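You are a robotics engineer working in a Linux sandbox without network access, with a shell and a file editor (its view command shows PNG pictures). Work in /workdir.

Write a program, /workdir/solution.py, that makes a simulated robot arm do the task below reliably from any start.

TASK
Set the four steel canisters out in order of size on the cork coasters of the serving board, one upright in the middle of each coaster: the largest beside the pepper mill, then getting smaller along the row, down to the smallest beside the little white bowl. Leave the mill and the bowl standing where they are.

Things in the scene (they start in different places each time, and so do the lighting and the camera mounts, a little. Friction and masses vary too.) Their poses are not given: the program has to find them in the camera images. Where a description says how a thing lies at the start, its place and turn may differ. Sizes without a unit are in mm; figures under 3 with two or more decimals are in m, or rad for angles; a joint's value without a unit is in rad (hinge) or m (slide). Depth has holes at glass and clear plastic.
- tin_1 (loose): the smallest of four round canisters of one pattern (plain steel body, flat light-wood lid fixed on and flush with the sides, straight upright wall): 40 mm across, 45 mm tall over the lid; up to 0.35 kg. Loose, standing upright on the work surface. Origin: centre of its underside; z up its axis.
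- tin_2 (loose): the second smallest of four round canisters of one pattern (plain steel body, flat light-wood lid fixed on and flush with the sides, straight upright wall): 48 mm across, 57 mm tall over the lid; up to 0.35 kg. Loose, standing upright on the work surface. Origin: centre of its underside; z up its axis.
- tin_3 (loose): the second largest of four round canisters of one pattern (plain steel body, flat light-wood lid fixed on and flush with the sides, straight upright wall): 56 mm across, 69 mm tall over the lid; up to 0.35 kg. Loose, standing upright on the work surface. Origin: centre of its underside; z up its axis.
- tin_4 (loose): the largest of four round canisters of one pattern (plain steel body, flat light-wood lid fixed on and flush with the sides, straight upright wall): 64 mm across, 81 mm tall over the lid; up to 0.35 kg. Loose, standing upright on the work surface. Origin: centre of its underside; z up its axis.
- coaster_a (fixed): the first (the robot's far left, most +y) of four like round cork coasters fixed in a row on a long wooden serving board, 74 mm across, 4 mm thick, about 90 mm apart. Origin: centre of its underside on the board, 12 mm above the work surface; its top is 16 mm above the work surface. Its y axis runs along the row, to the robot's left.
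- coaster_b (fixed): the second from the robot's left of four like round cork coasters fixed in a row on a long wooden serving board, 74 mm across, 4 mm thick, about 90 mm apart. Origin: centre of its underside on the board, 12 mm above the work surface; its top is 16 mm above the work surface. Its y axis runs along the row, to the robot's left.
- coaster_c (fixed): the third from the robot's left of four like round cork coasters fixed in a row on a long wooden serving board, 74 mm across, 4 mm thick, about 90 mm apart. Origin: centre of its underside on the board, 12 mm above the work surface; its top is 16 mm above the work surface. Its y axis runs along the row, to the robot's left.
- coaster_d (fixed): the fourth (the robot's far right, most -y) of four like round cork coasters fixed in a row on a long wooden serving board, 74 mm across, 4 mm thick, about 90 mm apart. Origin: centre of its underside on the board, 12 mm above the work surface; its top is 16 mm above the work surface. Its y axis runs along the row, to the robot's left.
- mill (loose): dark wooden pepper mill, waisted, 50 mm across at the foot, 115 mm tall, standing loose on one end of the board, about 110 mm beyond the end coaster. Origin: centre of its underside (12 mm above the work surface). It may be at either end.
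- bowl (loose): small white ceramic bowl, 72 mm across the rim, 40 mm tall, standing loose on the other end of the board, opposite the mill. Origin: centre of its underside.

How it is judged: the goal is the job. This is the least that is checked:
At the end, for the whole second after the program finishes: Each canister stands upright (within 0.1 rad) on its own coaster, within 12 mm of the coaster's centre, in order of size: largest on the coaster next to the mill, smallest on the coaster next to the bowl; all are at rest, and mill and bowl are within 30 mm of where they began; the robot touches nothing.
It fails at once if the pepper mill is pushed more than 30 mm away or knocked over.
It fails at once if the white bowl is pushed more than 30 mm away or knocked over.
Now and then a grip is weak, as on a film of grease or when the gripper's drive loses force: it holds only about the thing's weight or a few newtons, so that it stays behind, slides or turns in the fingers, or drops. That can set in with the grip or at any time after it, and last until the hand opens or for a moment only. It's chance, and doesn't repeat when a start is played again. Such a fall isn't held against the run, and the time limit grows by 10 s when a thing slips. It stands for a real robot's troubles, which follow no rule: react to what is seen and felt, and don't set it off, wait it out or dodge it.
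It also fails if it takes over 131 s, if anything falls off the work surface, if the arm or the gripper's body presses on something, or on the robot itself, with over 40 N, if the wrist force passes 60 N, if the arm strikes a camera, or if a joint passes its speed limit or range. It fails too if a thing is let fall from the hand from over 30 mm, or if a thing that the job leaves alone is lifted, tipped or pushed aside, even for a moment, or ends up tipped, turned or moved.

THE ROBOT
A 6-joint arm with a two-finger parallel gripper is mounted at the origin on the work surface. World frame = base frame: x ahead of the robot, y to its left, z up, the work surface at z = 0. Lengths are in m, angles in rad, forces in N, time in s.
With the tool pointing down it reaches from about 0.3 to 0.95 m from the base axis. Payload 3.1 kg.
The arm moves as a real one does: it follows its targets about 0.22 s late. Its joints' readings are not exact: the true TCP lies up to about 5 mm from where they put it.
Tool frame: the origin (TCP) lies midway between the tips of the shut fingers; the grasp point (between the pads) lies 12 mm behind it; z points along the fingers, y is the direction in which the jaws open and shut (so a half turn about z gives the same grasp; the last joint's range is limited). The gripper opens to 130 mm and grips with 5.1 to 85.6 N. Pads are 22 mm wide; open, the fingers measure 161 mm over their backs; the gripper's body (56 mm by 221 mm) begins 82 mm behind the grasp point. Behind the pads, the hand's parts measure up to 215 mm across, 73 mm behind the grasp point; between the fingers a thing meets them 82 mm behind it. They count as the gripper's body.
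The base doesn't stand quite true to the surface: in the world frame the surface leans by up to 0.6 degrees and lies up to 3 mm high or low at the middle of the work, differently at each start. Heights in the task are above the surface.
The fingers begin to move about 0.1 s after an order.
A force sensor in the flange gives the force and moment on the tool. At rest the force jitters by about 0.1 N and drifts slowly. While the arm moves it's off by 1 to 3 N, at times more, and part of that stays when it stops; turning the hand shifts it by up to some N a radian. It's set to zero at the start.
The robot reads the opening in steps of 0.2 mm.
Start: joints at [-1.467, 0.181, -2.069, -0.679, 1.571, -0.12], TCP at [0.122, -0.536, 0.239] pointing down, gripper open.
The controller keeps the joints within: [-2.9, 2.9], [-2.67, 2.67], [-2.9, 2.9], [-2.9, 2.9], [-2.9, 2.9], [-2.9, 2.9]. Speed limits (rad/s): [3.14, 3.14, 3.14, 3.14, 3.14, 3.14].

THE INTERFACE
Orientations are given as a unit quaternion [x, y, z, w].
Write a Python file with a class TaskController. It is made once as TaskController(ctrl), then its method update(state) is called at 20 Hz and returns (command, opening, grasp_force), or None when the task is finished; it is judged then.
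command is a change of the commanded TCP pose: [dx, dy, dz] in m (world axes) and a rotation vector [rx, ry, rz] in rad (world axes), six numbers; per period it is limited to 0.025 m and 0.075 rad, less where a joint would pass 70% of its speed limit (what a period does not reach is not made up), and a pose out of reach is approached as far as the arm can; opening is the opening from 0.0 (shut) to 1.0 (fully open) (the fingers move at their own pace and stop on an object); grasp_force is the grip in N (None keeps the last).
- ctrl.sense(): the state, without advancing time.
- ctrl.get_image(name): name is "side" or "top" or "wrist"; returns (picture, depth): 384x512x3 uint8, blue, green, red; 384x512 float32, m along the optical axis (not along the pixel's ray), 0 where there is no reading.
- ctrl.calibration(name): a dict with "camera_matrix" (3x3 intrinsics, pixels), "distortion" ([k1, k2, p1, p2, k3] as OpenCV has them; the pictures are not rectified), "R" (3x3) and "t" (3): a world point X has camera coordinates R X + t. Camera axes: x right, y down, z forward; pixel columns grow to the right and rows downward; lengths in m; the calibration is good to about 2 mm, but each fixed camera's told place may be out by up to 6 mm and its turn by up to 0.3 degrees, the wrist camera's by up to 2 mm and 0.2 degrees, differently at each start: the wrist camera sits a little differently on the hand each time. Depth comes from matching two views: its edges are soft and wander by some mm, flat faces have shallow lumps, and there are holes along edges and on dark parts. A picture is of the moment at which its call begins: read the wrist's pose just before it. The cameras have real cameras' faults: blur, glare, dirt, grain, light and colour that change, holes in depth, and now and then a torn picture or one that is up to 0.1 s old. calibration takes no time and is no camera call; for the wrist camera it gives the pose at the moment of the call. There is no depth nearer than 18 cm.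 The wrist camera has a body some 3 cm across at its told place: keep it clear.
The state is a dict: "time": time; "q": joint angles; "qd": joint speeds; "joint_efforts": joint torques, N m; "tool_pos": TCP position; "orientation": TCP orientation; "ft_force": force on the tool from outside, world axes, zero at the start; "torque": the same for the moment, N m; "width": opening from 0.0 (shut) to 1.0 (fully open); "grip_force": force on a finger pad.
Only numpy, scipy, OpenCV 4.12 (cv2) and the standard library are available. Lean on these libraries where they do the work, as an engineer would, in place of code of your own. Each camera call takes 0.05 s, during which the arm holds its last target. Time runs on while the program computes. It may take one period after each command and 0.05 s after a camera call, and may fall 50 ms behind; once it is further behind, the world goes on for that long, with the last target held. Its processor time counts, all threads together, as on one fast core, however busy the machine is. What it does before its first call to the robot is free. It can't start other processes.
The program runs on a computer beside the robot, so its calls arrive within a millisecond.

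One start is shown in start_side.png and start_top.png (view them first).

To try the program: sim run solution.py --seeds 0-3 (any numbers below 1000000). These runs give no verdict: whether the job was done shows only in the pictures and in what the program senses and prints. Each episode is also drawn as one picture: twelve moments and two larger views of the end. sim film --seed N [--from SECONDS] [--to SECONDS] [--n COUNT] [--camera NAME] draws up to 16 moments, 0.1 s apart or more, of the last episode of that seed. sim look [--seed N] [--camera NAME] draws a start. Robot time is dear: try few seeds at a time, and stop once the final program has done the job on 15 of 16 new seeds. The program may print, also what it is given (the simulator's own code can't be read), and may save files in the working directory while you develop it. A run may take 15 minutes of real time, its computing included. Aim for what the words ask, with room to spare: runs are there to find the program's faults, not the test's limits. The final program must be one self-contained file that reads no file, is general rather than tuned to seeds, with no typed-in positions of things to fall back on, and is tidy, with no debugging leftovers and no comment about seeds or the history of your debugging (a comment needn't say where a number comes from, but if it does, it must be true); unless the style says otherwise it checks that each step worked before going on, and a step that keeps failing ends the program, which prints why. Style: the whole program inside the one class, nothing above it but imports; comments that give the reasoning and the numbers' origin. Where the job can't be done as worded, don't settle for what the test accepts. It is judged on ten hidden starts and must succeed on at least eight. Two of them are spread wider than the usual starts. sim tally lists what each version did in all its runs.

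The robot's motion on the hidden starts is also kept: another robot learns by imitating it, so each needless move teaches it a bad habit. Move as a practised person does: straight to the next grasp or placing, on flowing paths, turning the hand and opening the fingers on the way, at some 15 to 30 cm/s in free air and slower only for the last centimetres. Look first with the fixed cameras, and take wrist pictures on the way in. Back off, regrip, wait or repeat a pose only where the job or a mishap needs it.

View /workdir/start_side.png

View /workdir/start_top.png

```bash
cd /workdir; ls -la; sim --help; sim run --help; sim look --help; nproc; python3 -c "import cv2,scipy,numpy;print(cv2.__version__,scipy.__version__,numpy.__version__)"
```

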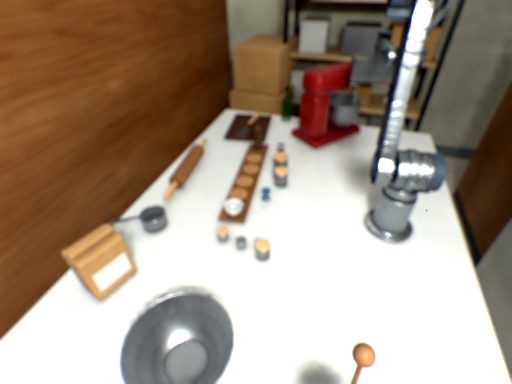

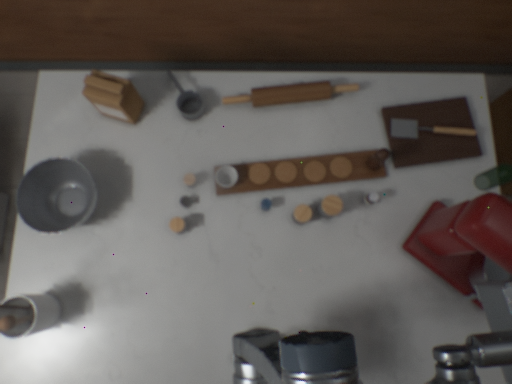

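```text
total 452
drwxr-xr-x  3 agent agent   4096 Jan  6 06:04 .
drwxr-xr-x 23 root  root    4096 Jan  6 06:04 ..
drwxr-xr-x  2 agent agent   4096 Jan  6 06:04 pics
-rw-r--r--  1 agent agent 228012 Jan  1  1970 start_side.png
-rw-r--r--  1 agent agent 221172 Jan  1  1970 start_top.png
usage: sim [-h] {run,look,film,tally} ...

positional arguments:
  {run,look,film,tally}

options:
  -h, --help            show this help message and exit
usage: sim run [-h] [--seeds SEEDS] [--film] program

positional arguments:
  program

options:
  -h, --help     show this help message and exit
  --seeds SEEDS
  --film
usage: sim look [-h] [--seed SEED] [--camera CAMERA]

options:
  -h, --help       show this help message and exit
  --seed SEED
  --camera CAMERA
4
4.12.0 1.16.1 2.3.5
```

```bash
cd /workdir; sim film --help; for s in 1 2 3 4 5 6 7 8; do sim look --seed $s --camera top; done; sim look --seed 1 --camera wrist; ls pics; sim tally
```

```text
usage: sim film [-h] [--seed SEED] [--from START] [--to STOP] [--n N]
                [--camera CAMERA]

options:
  -h, --help       show this help message and exit
  --seed SEED
  --from START
  --to STOP
  --n N
  --camera CAMERA
picture: /workdir/pics/look_1.png
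picture: /workdir/pics/look_2.png
picture: /workdir/pics/look_3.png
picture: /workdir/pics/look_4.png
picture: /workdir/pics/look_5.png
picture: /workdir/pics/look_6.png
picture: /workdir/pics/look_7.png
picture: /workdir/pics/look_8.png
picture: /workdir/pics/look_9.png
look_1.png
look_2.png
look_3.png
look_4.png
look_5.png
look_6.png
look_7.png
look_8.png
look_9.png
no runs yet
```

```bash
cd /workdir; python3 -c "
import cv2,numpy as np
I=[cv2.imread(f'pics/look_{i}.png') for i in range(1,10)]
print([i.shape for i in I])
cv2.imwrite('m.png',np.vstack([np.hstack(I[3*k:3*k+3]) for k in range(3)]))"
```

View /workdir/m.png

```text
[(384, 512, 3), (384, 512, 3), (384, 512, 3), (384, 512, 3), (384, 512, 3), (384, 512, 3), (384, 512, 3), (384, 512, 3), (384, 512, 3)]
```

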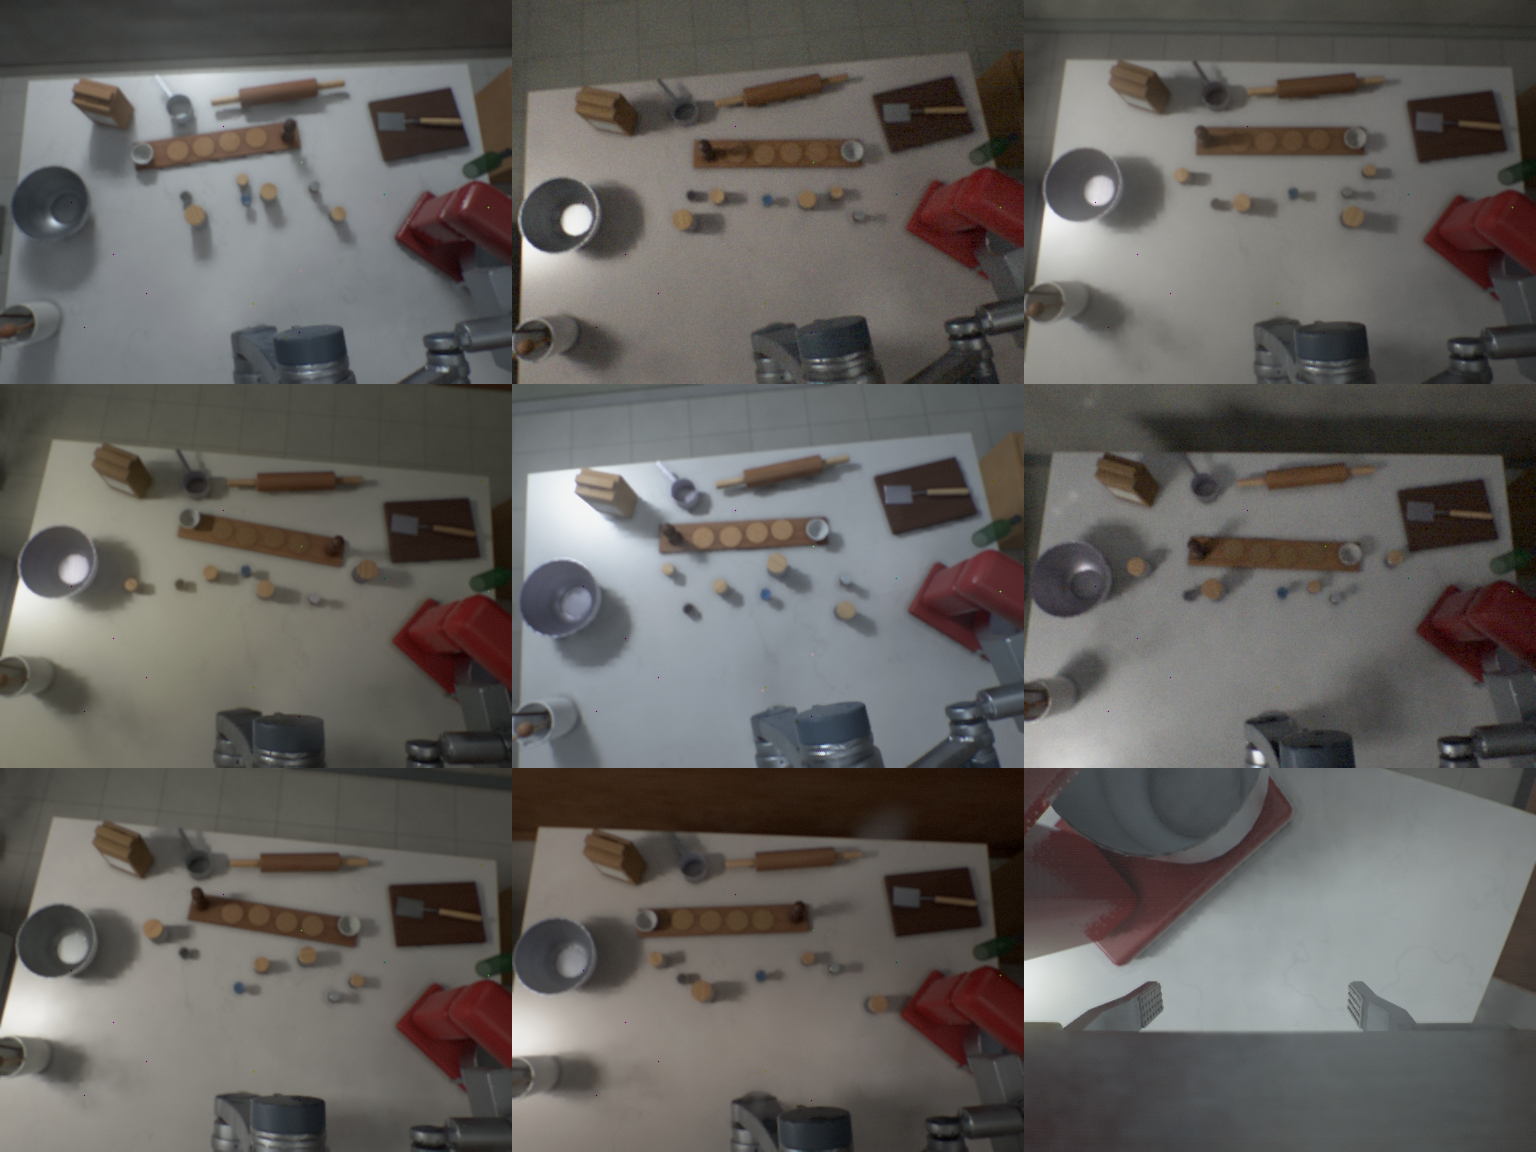

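```bash
cd /workdir; mkdir -p data; cat > cap.py <<'E'
import numpy as np, pickle, time
class TaskController:
    def __init__(s, ctrl):
        d={'state':ctrl.sense()}
        for n in ['top','side','wrist']:
            d[n]=dict(cal=ctrl.calibration(n),im=[ctrl.get_image(n) for _ in range(4 if n=='top' else 2)])
        pickle.dump(d,open('/workdir/data/s%d.pkl'%(time.time()*1000),'wb'))
        print(d['state'],d['top']['cal'],d['side']['cal'],d['wrist']['cal'])
    def update(s,st): return None
E
time sim run cap.py --seeds 1-1; sim run cap.py --seeds 2-12 >/dev/null; ls data
```

```text
seed 1: ran (1.7 s)
  peaks (forces smoothed over 0.04 s; joint_speed as a share of its limit): {'wrist_N': 0.31, 'joint_speed': 0.0}
  printed:
    {'time': 0.0, 'q': array([-1.46859325,  0.18484777, -2.07347312, -0.67692772,  1.5682495 ,
           -0.1200844 ]), 'qd': array([-0.00043561,  0.00235391, -0.00328771,  0.00138318,  0.00102002,
            0.00104476]), 'joint_efforts': array([  0.24226496, -21.77203971,  14.62539004,  -4.40418892,
             0.17618961,   0.05672172]), 'tool_pos': array([ 0.12040648, -0.53399761,  0.2339354 ]), 'orientation': array([ 0.78116526, -0.62430053, -0.00462132, -0.00288754]), 'ft_force': array([0., 0., 0.]), 'torque': array([0.00611318, 0.00407522, 0.00230351]), 'grip_force': 0.0, 'width': 1.000153397760393} {'camera_matrix': array([[369.616     ,   0.        , 258.42266667],
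           [  0.        , 369.728     , 193.20133333],
           [  0.        ,   0.        ,   1.        ]]), 'distortion': array([ 5.900e-03, -4.444e-02, -1.500e-04, -7.000e-05,  3.001e-02]), 'R': array([[-3.98626465e-02, -9.99167724e-01, -8.65034344e-03],
           [-9.77825069e-01,  4.07895330e-02, -2.05412629e-01],
           [ 2.05594512e-01,  2.70231652e-04, -9.78637228e-01]]), 't': array([0.0103819 , 0.48190792, 1.13508477])} {'camera_matrix': array([[293.08 ,   0.   , 257.484],
           [  0.   , 293.168, 186.324],
           [  0.   ,   0.   ,   1.   ]]), 'distortion': array([-0.0326 ,  0.03686, -0.00016, -0.00024, -0.01284]), 'R': array([[-0.96400686, -0.26572368, -0.009039  ],
           [-0.15610988,  0.5932091 , -0.78976748],
           [ 0.21522194, -0.75993019, -0.61333973]]), 't': array([0.46464495, 0.11362594, 1.06643908])} {'camera_matrix': array([[266.98666667,   0.        , 255.5       ],
           [  0.        , 270.77333333, 191.5       ],
           [  0.        ,   0.        ,   1.        ]]), 'distortion': array([-0.0428, -0.001 ,  0.    ,  0.    ,  0.    ]), 'R': array([[-9.75388012e-01, -2.20495213e-01,  2.94804698e-04],
           [-2.14319164e-01,  9.48380025e-01,  2.33757617e-01],
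           [-5.18220224e-02,  2.27941195e-01, -9.72294857e-01]]), 't': array([-0.01632033,  0.50064539,  0.54454552])}
1 run
s1799215539664.pkl
s1799215544923.pkl
s1799215544960.pkl
s1799215545068.pkl
s1799215545188.pkl
s1799215549682.pkl
s1799215549797.pkl
s1799215549892.pkl
s1799215551296.pkl
s1799215555661.pkl
s1799215556060.pkl
s1799215556246.pkl

real	0m4.122s
user	0m0.024s
sys	0m0.004s
```

```bash
cd /workdir; cat > lib.py <<'E'
import numpy as np,cv2,pickle,glob
def cloud(dep,cal):
    v,u=np.mgrid[:384,:512]
    r=cv2.undistortPoints(np.stack([u,v],-1).reshape(-1,1,2).astype(np.float32),cal['camera_matrix'],cal['distortion']).reshape(384,512,2)
    P=np.dstack([r,np.ones((384,512))])*dep[...,None]
    return (P-cal['t'])@cal['R']
def hm(z,ok,lo=-.01,hi=.12):
    c=cv2.applyColorMap(np.clip((z-lo)/(hi-lo)*255,0,255).astype(np.uint8),cv2.COLORMAP_TURBO);c[~ok]=0;return c
D=[pickle.load(open(f,'rb')) for f in sorted(glob.glob('/workdir/data/s*.pkl'))]
E
python3 -c "
from lib import *
rows=[]
for d in D[:4]:
    im,dep=d['top']['im'][0];P=cloud(dep,d['top']['cal'])
    c=d['top']['cal'];print(-c['R'].T@c['t'])
    rows.append(cv2.resize(np.hstack([im[90:260,90:430],hm(P[...,2],dep>0)[90:260,90:430]]),None,fx=2.5,fy=2.5,interpolation=cv2.INTER_NEAREST))
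cv2.imwrite('m.png',np.vstack(rows))
from scipy.spatial.transform import Rotation as Ro
for d in D[:4]:
    s=d['state'];c=d['wrist']['cal'];R=Ro.from_quat(s['orientation']).as_matrix()
    print(R.T@(-c['R'].T@c['t']-s['tool_pos']),(R.T@c['R'].T).round(3))
d=D[0];rows=[]
for n in ['top','side','wrist']:
    im,dep=d[n]['im'][0];P=cloud(dep,d[n]['cal']);rows.append(np.hstack([im,hm(P[...,2],dep>0,-.01,.4)]))
cv2.imwrite('m2.png',np.vstack(rows))
"
```

View /workdir/m.png

View /workdir/m2.png

```text
[ 0.2382683  -0.00959028  1.20991599]
[ 0.24068506 -0.01358438  1.20955816]
[ 0.23644375 -0.02121417  1.21584979]
[ 0.23754941 -0.0017124   1.21239852]
[ 0.0647269   0.01612161 -0.17918958] [[ 0.    -0.975 -0.223]
 [ 1.     0.    -0.001]
 [ 0.001 -0.223  0.975]]
[ 0.06474249  0.01614046 -0.17919212] [[-0.    -0.975 -0.223]
 [ 1.     0.    -0.001]
 [ 0.001 -0.223  0.975]]
[ 0.06474008  0.01612899 -0.17919109] [[ 0.    -0.975 -0.223]
 [ 1.     0.    -0.001]
 [ 0.001 -0.223  0.975]]
[ 0.0647387   0.01615532 -0.17918699] [[-0.    -0.975 -0.223]
 [ 1.     0.    -0.001]
 [ 0.001 -0.223  0.975]]
```

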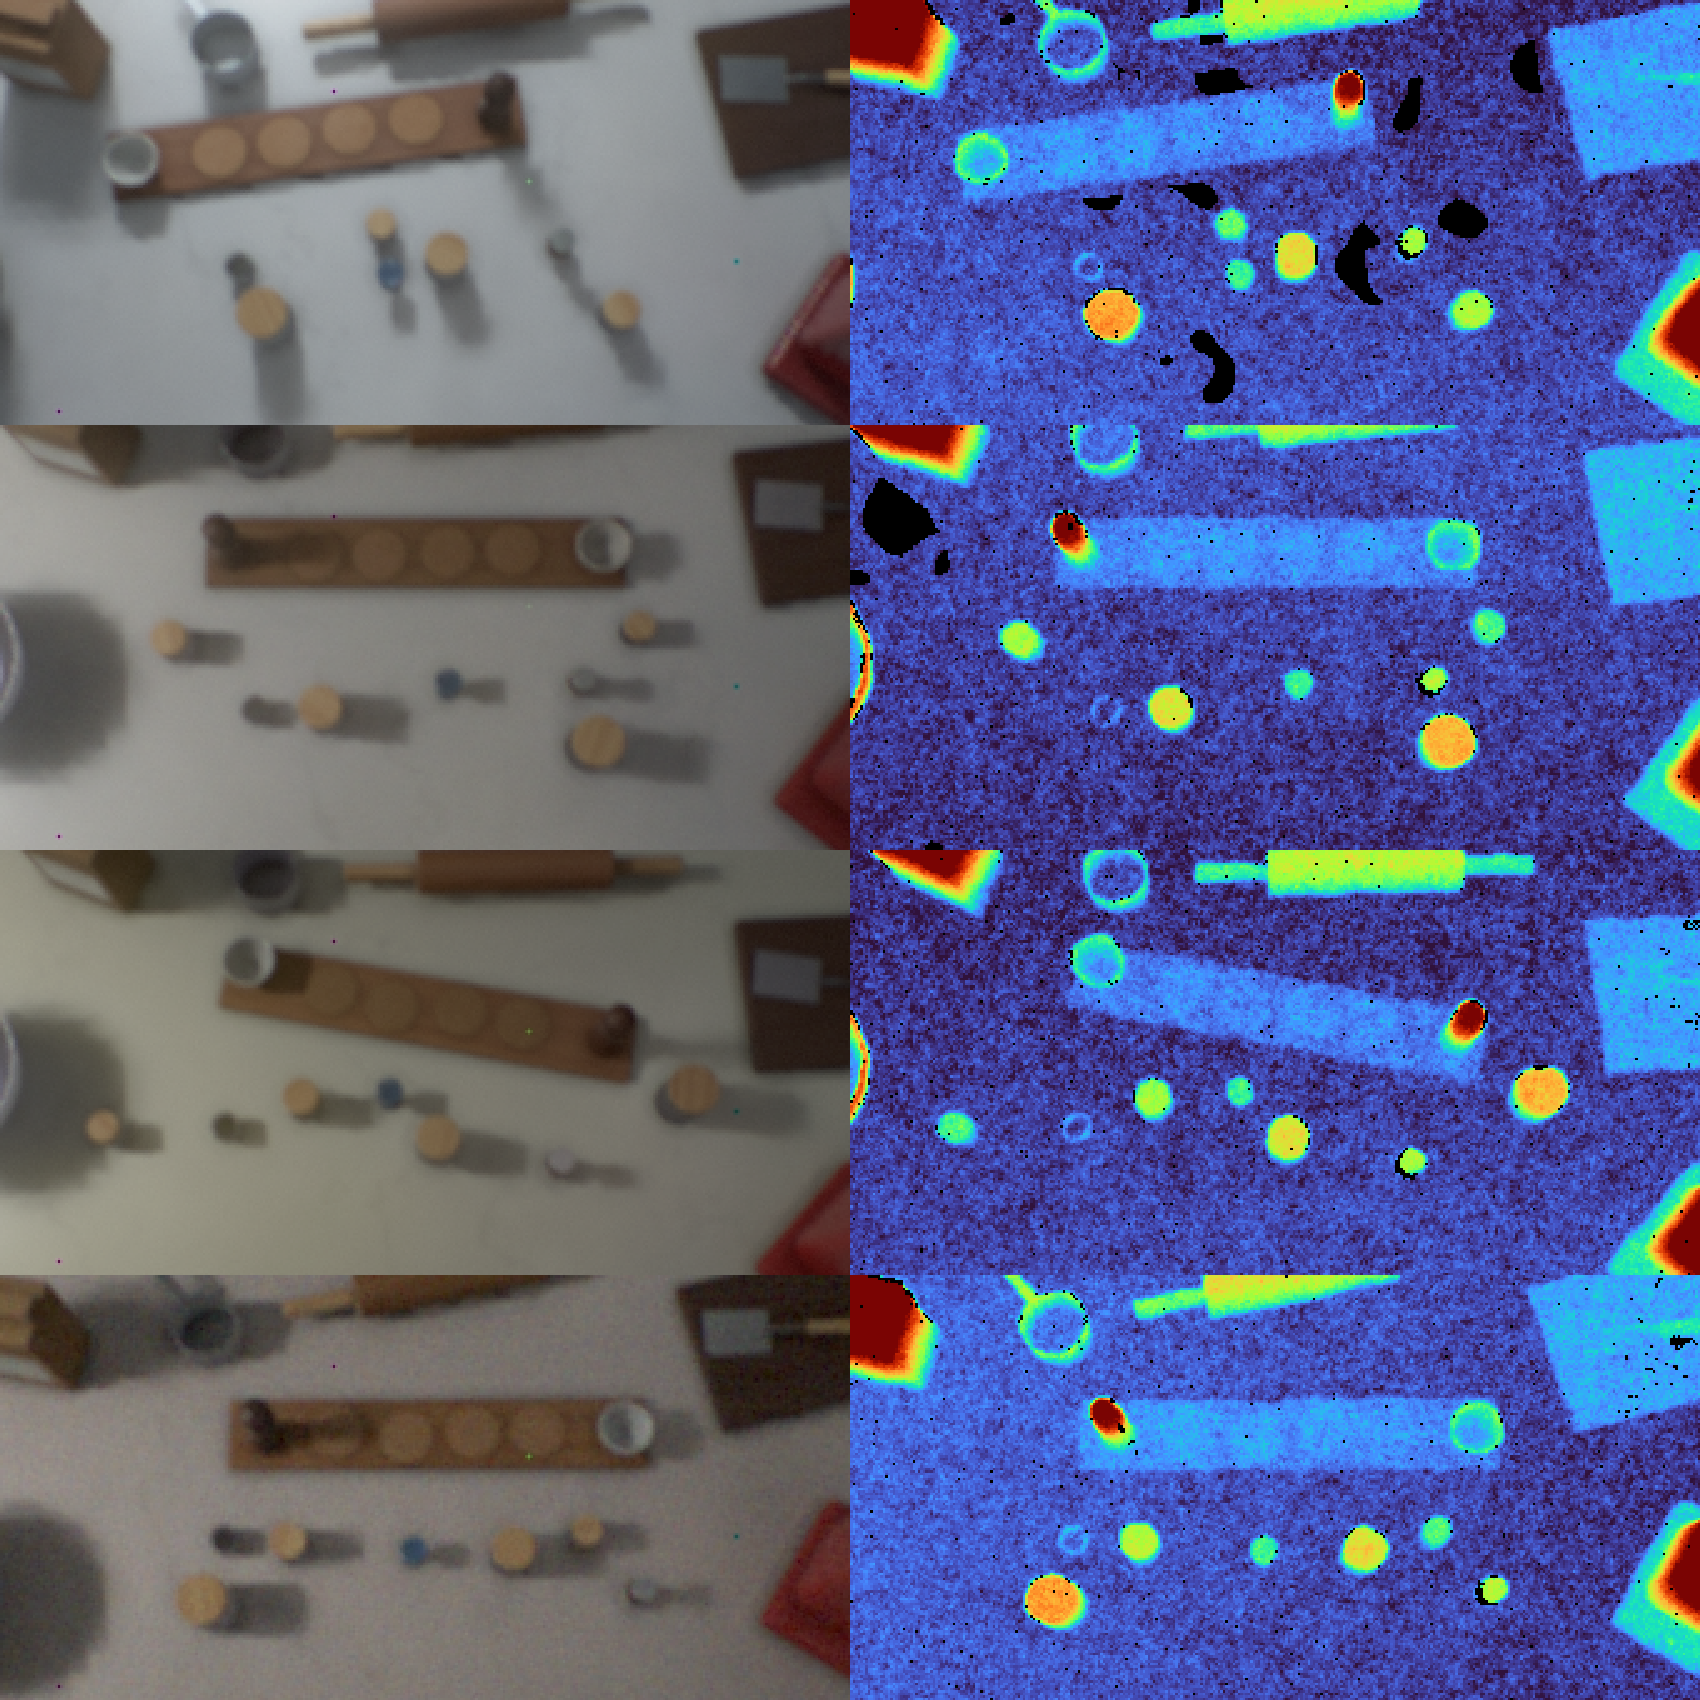

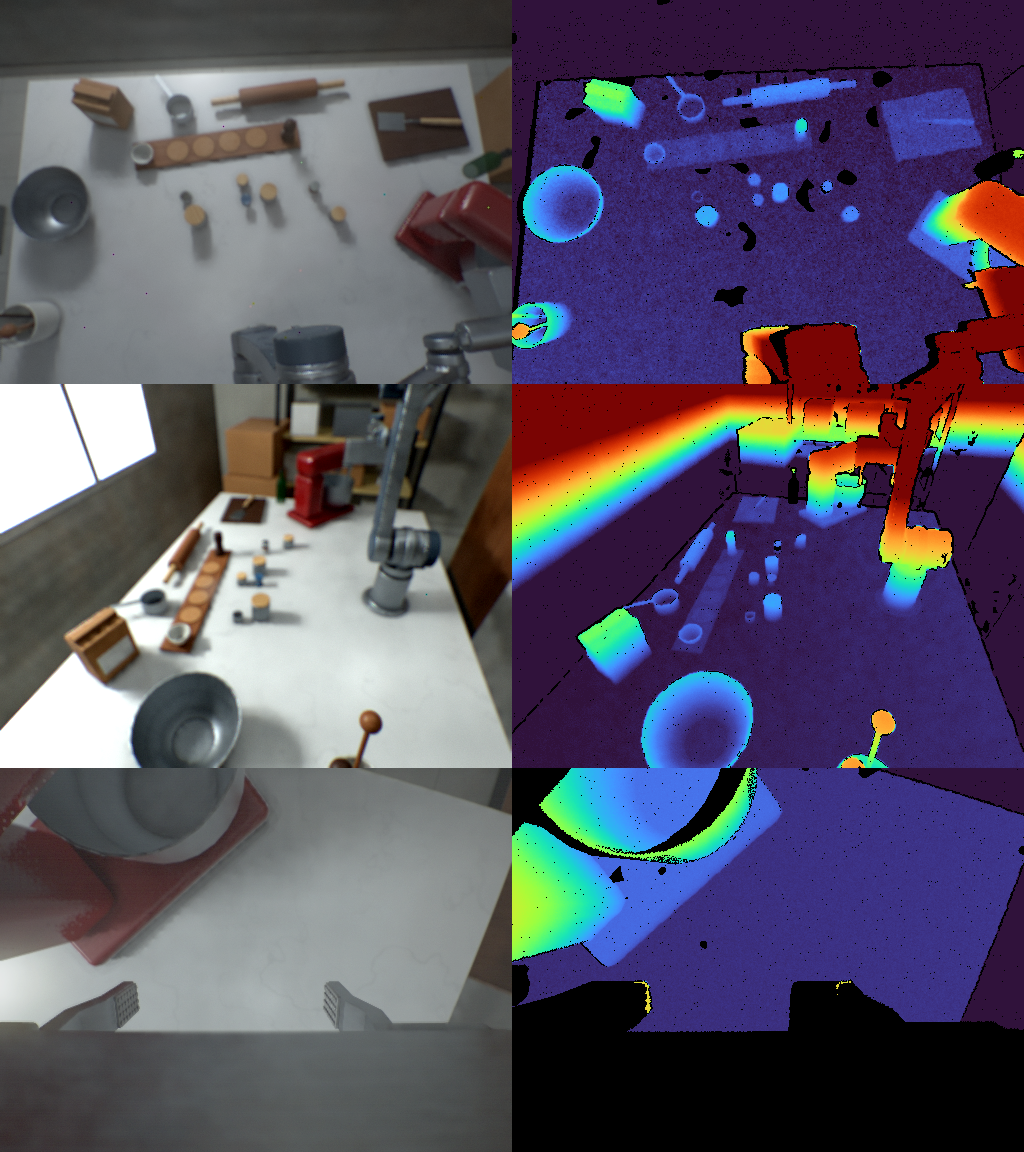

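```bash
cd /workdir; python3 -c "
from lib import *
rows=[]
for d in [D[0],D[7],D[5],D[9]]:
    H=np.full((300,450),-1.)
    for n in ['top','side']:
      for im,dep in d[n]['im'][:2]:
        P=cloud(dep,d[n]['cal'])[dep>0]
        i=((1.05-P[:,0])/.004).astype(int);j=((.9-P[:,1])/.004).astype(int);k=(i>=0)&(i<300)&(j>=0)&(j<450)&(P[:,2]<.5)
        np.maximum.at(H,(i[k],j[k]),P[k,2])
    c=cv2.resize(hm(H,H>-1,0,.45),None,fx=2,fy=2,interpolation=0)
    for x in np.arange(0,1.01,.1): cv2.line(c,(0,int((1.05-x)*500)),(900,int((1.05-x)*500)),(160,160,160));cv2.putText(c,'%.1f'%x,(0,int((1.05-x)*500)),0,.4,(255,255,255))
    for y in np.arange(-.8,.81,.1): cv2.line(c,(int((.9-y)*500),0),(int((.9-y)*500),600),(160,160,160));cv2.putText(c,'%.1f'%y,(int((.9-y)*500),12),0,.4,(255,255,255))
    rows.append(c)
cv2.imwrite('m.png',np.vstack([np.hstack(rows[:2]),np.hstack(rows[2:])]))
d=D[0]
for n in ['top','side','wrist']:
  a,b=d[n]['im'][0][1],d[n]['im'][1][1];k=(a>0)&(b>0);print(n,np.median(abs(a-b)[k]),((a>0)!=(b>0)).mean(),(a==0).mean())
c=d['side']['cal'];print(-c['R'].T@c['t'])
rows=[]
for d in D[:4]:
  Z=[cloud(dep,d['top']['cal'])[...,2]*np.where(dep>0,1,np.nan) for im,dep in d['top']['im']];z=np.nanmean(Z,0)
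  rows.append(cv2.resize(np.hstack([np.mean([i for i,_ in d['top']['im']],0).astype(np.uint8)[90:260,90:430],hm(np.nan_to_num(z),np.isfinite(z),-.01,.03)[90:260,90:430]]),None,fx=2.5,fy=2.5,interpolation=0))
cv2.imwrite('m2.png',np.vstack(rows))
" 2>&1 | grep -v -i warn
```

View /workdir/m.png

View /workdir/m2.png

```text
top 0.0036027431 0.051488240559895836 0.057428995768229164
side 0.0023815632 0.028264363606770832 0.032689412434895836
wrist 0.001047045 0.018727620442708332 0.4109853108723958
[0.23613797 0.86648248 0.74802746]
```

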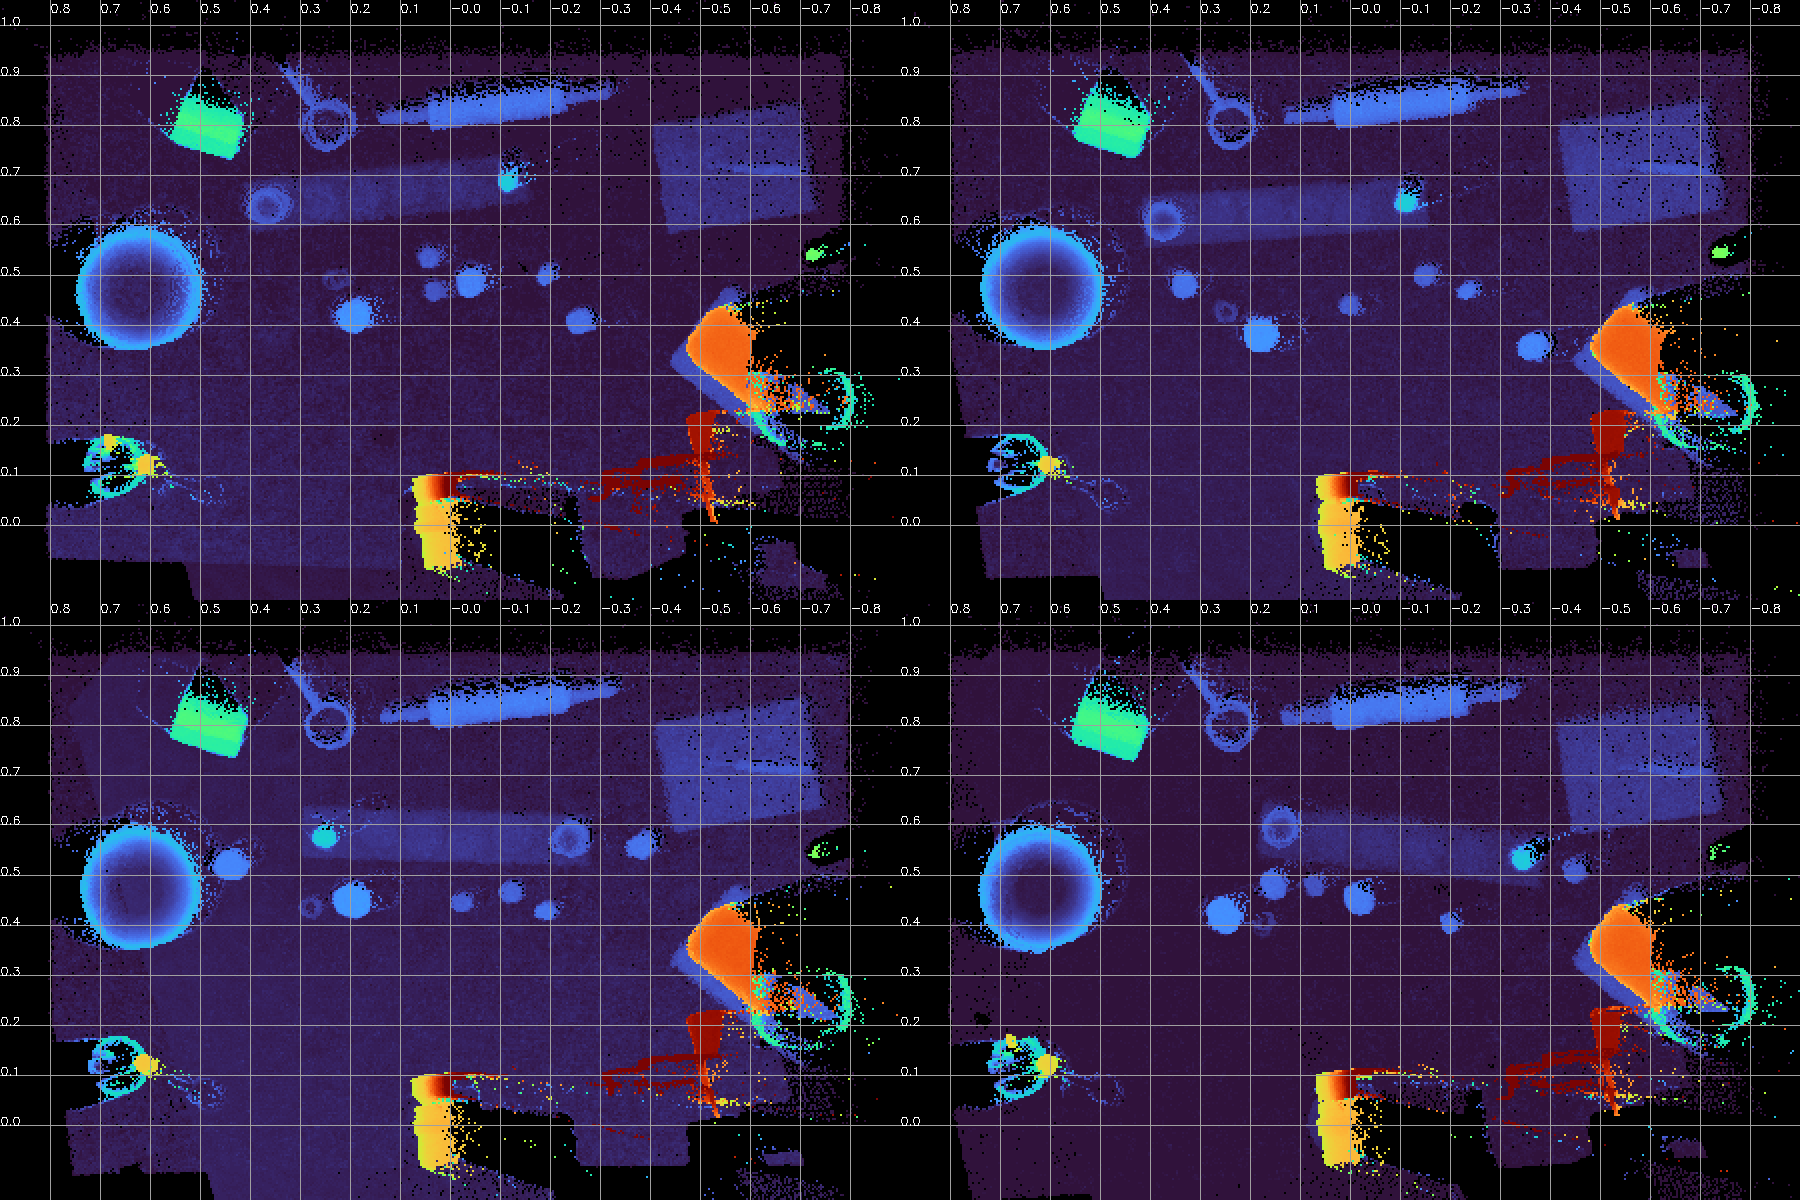

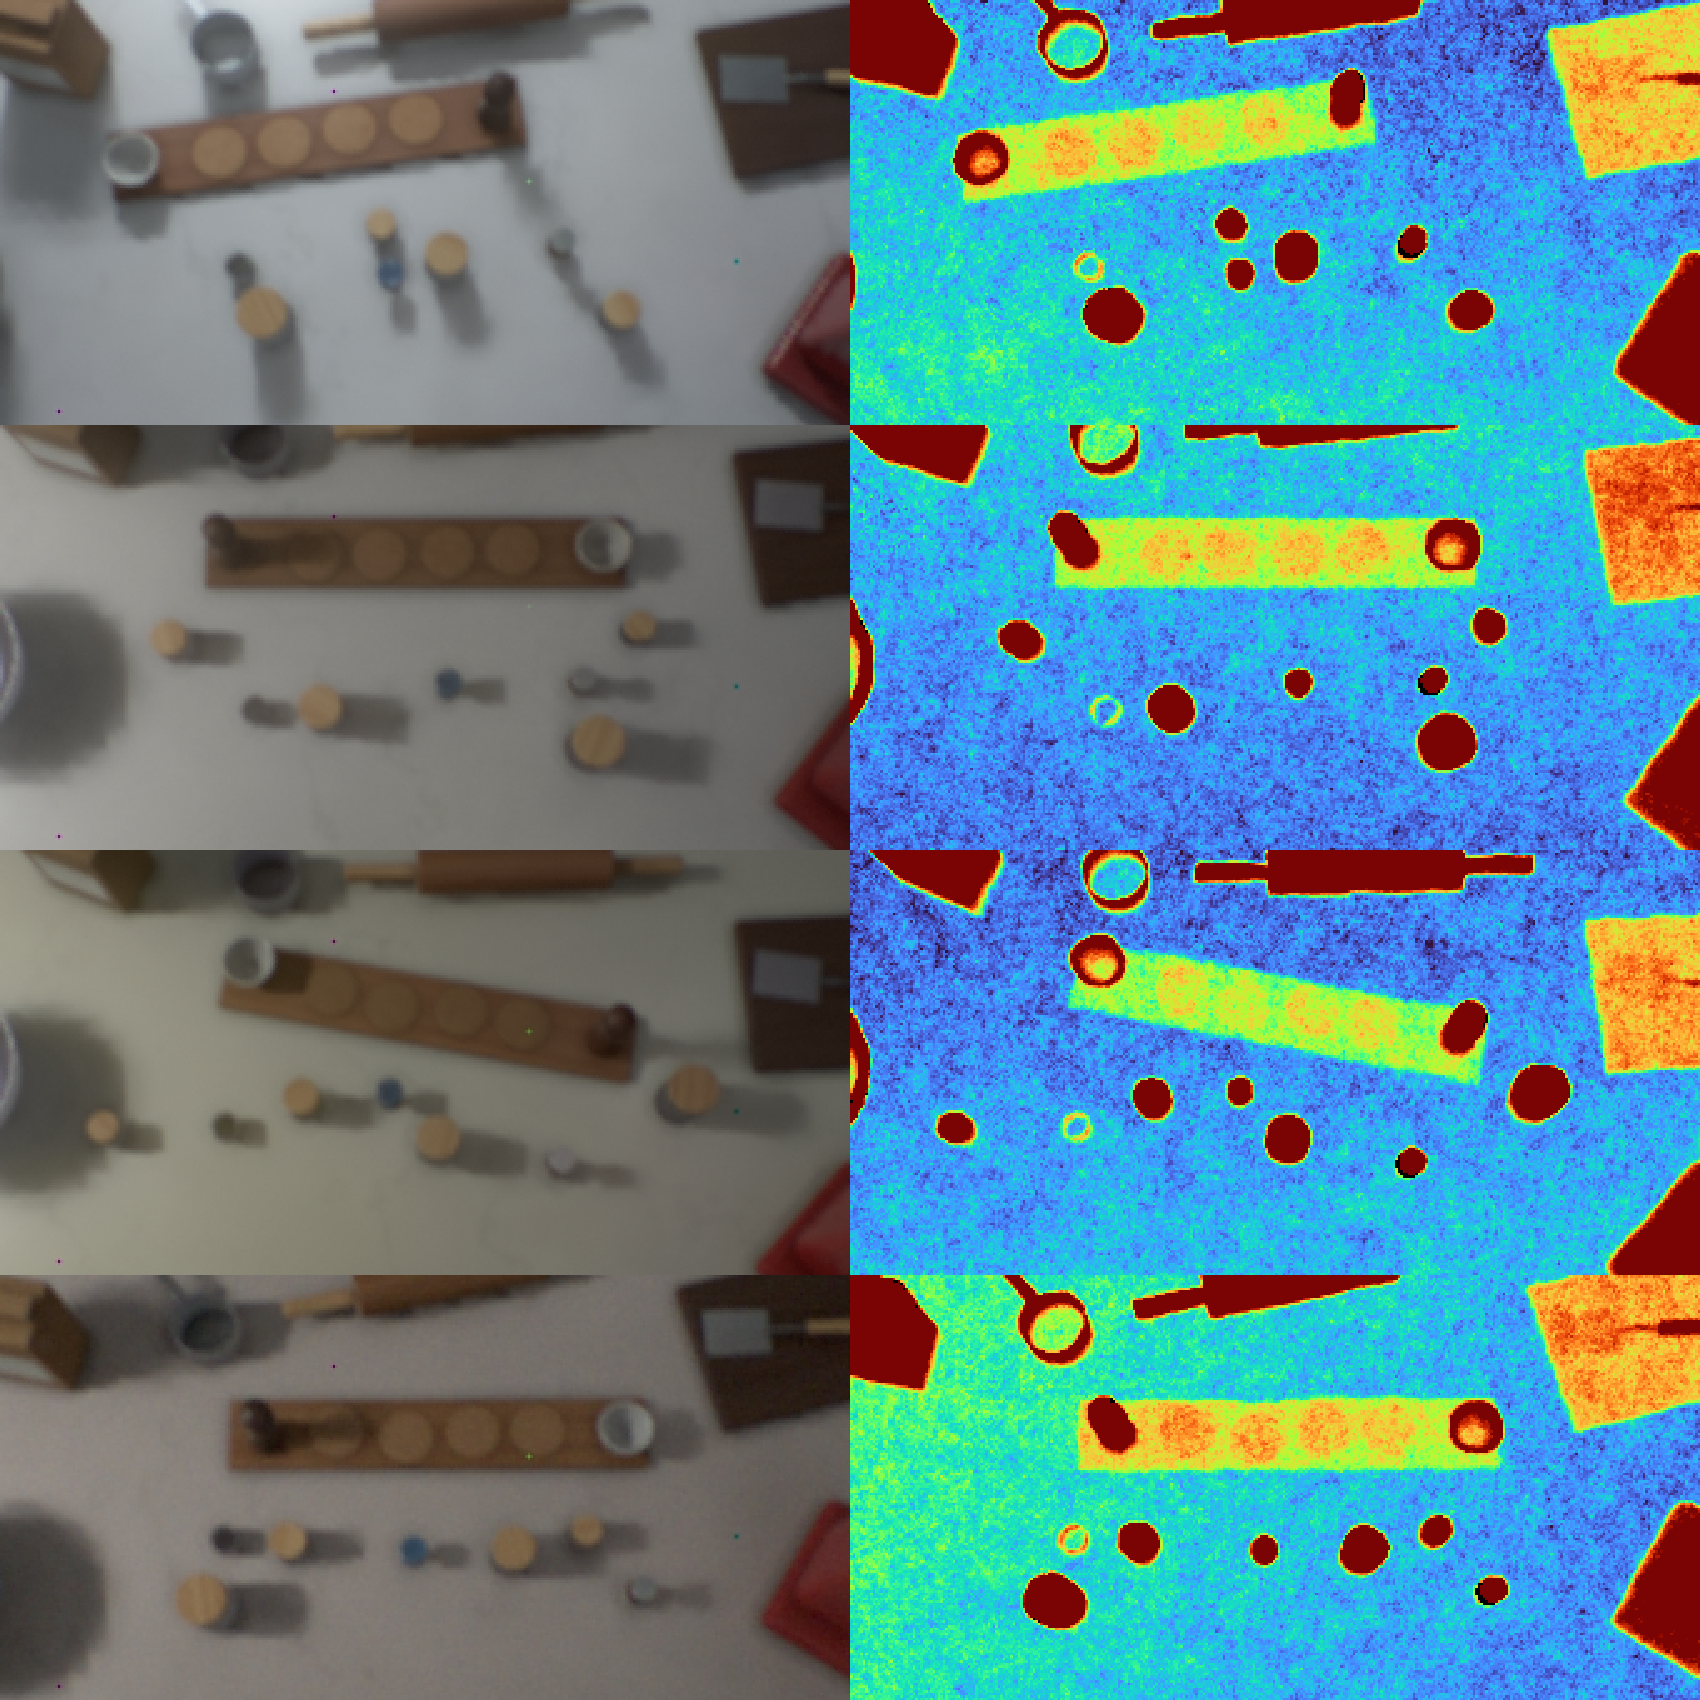

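```bash
cd /workdir; python3 -c "
from lib import *
d=D[0]
im,dep=d['top']['im'][0];P=cloud(dep,d['top']['cal'])
for n,(u,v) in dict(t4=(194,215),t3=(268,192),t2=(338,214),t1=(242,180),ca=(177,150),cb=(203,146),cc=(229,141),cd=(256,137)).items(): print(n,np.median(P[v-2:v+3,u-2:u+3].reshape(-1,3),0).round(4),im[v,u])
"
cat > exp1.py <<'E'
import numpy as np, pickle
from scipy.spatial.transform import Rotation as Ro
class TaskController:
    def __init__(s,c):
        s.c=c;st=c.sense();s.p=st['tool_pos'].copy();s.R=Ro.from_quat(st['orientation']);s.o=1;s.log=[];s.pics=[];s.g=s.run();s.st=st
    def pic(s,n='wrist'):
        st=s.c.sense();cal=s.c.calibration(n);s.pics.append((n,st,cal,s.c.get_image(n)))
    def go(s,p,yaw,T,pics=0):
        p0,R0=s.p.copy(),s.R;R1=Ro.from_euler('z',yaw)*Ro.from_euler('x',np.pi);rv=(R1*R0.inv()).as_rotvec();n=int(T*20)
        for i in range(1,n+1):
            u=i/n;u=u*u*(3-2*u);q=p0+(np.array(p)-p0)*u;R=Ro.from_rotvec(rv*u)*R0
            if pics and i%pics==0:s.pic()
            cmd=np.r_[q-s.p,(R*s.R.inv()).as_rotvec()];s.p,s.R=q,R;yield cmd
    def wait(s,n):
        for i in range(n): yield np.zeros(6)
    def run(s):
        y=np.pi/2
        yield from s.go([.3,-.25,.24],-.3,2)
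        s.o=.7
        yield from s.go([.416,.195,.17],y,3,10)
        yield from s.wait(12);s.pic();s.pic();s.pic('side');s.pic('top')
        yield from s.go([.416,.195,.04],y,1.2,4)
        yield from s.wait(10);s.pic();s.pic('side');s.o=0
        yield from s.wait(20);s.pic()
        yield from s.go([.416,.195,.14],y,.8)
        yield from s.go([.675,0.0,.14],y,2,6)
        yield from s.wait(10);s.pic();s.pic('side');s.pic('top')
        yield from s.go([.675,0.0,.068],y,.8,4)
        for i in range(60):
            if i==10:f=s.st['ft_force'][2]
            if i>10 and s.st['ft_force'][2]>f+8:break
            s.p=s.p+[0,0,-.001];yield np.array([0,0,-.001,0,0,0])
        yield from s.wait(10);s.pic();s.o=.7
        yield from s.wait(15)
        yield from s.go([.675,0,.2],y,1,4)
        yield from s.wait(10);s.pic()
        pickle.dump((s.log,s.pics),open('/workdir/data/exp1.pk','wb'))
    def update(s,st):
        s.st=st;s.log.append((st,s.p.copy(),s.o,s.R.as_quat()))
        c=next(s.g,None)
        return None if c is None else (c,s.o,25.)
E
```

```text
t4 [0.415  0.1919 0.0825] [ 89 117 137]
t3 [ 0.4812 -0.0397  0.0674] [100 127 145]
t2 [ 0.4029 -0.2561  0.0569] [ 90 117 135]
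t1 [0.5291 0.0424 0.0464] [110 138 155]
ca [0.6497 0.2608 0.016 ] [ 86 110 135]
cb [0.6609 0.1723 0.0161] [ 90 113 137]
cc [0.6765 0.0838 0.0133] [ 89 112 137]
cd [ 0.6843 -0.0088  0.0159] [ 82 106 132]
```

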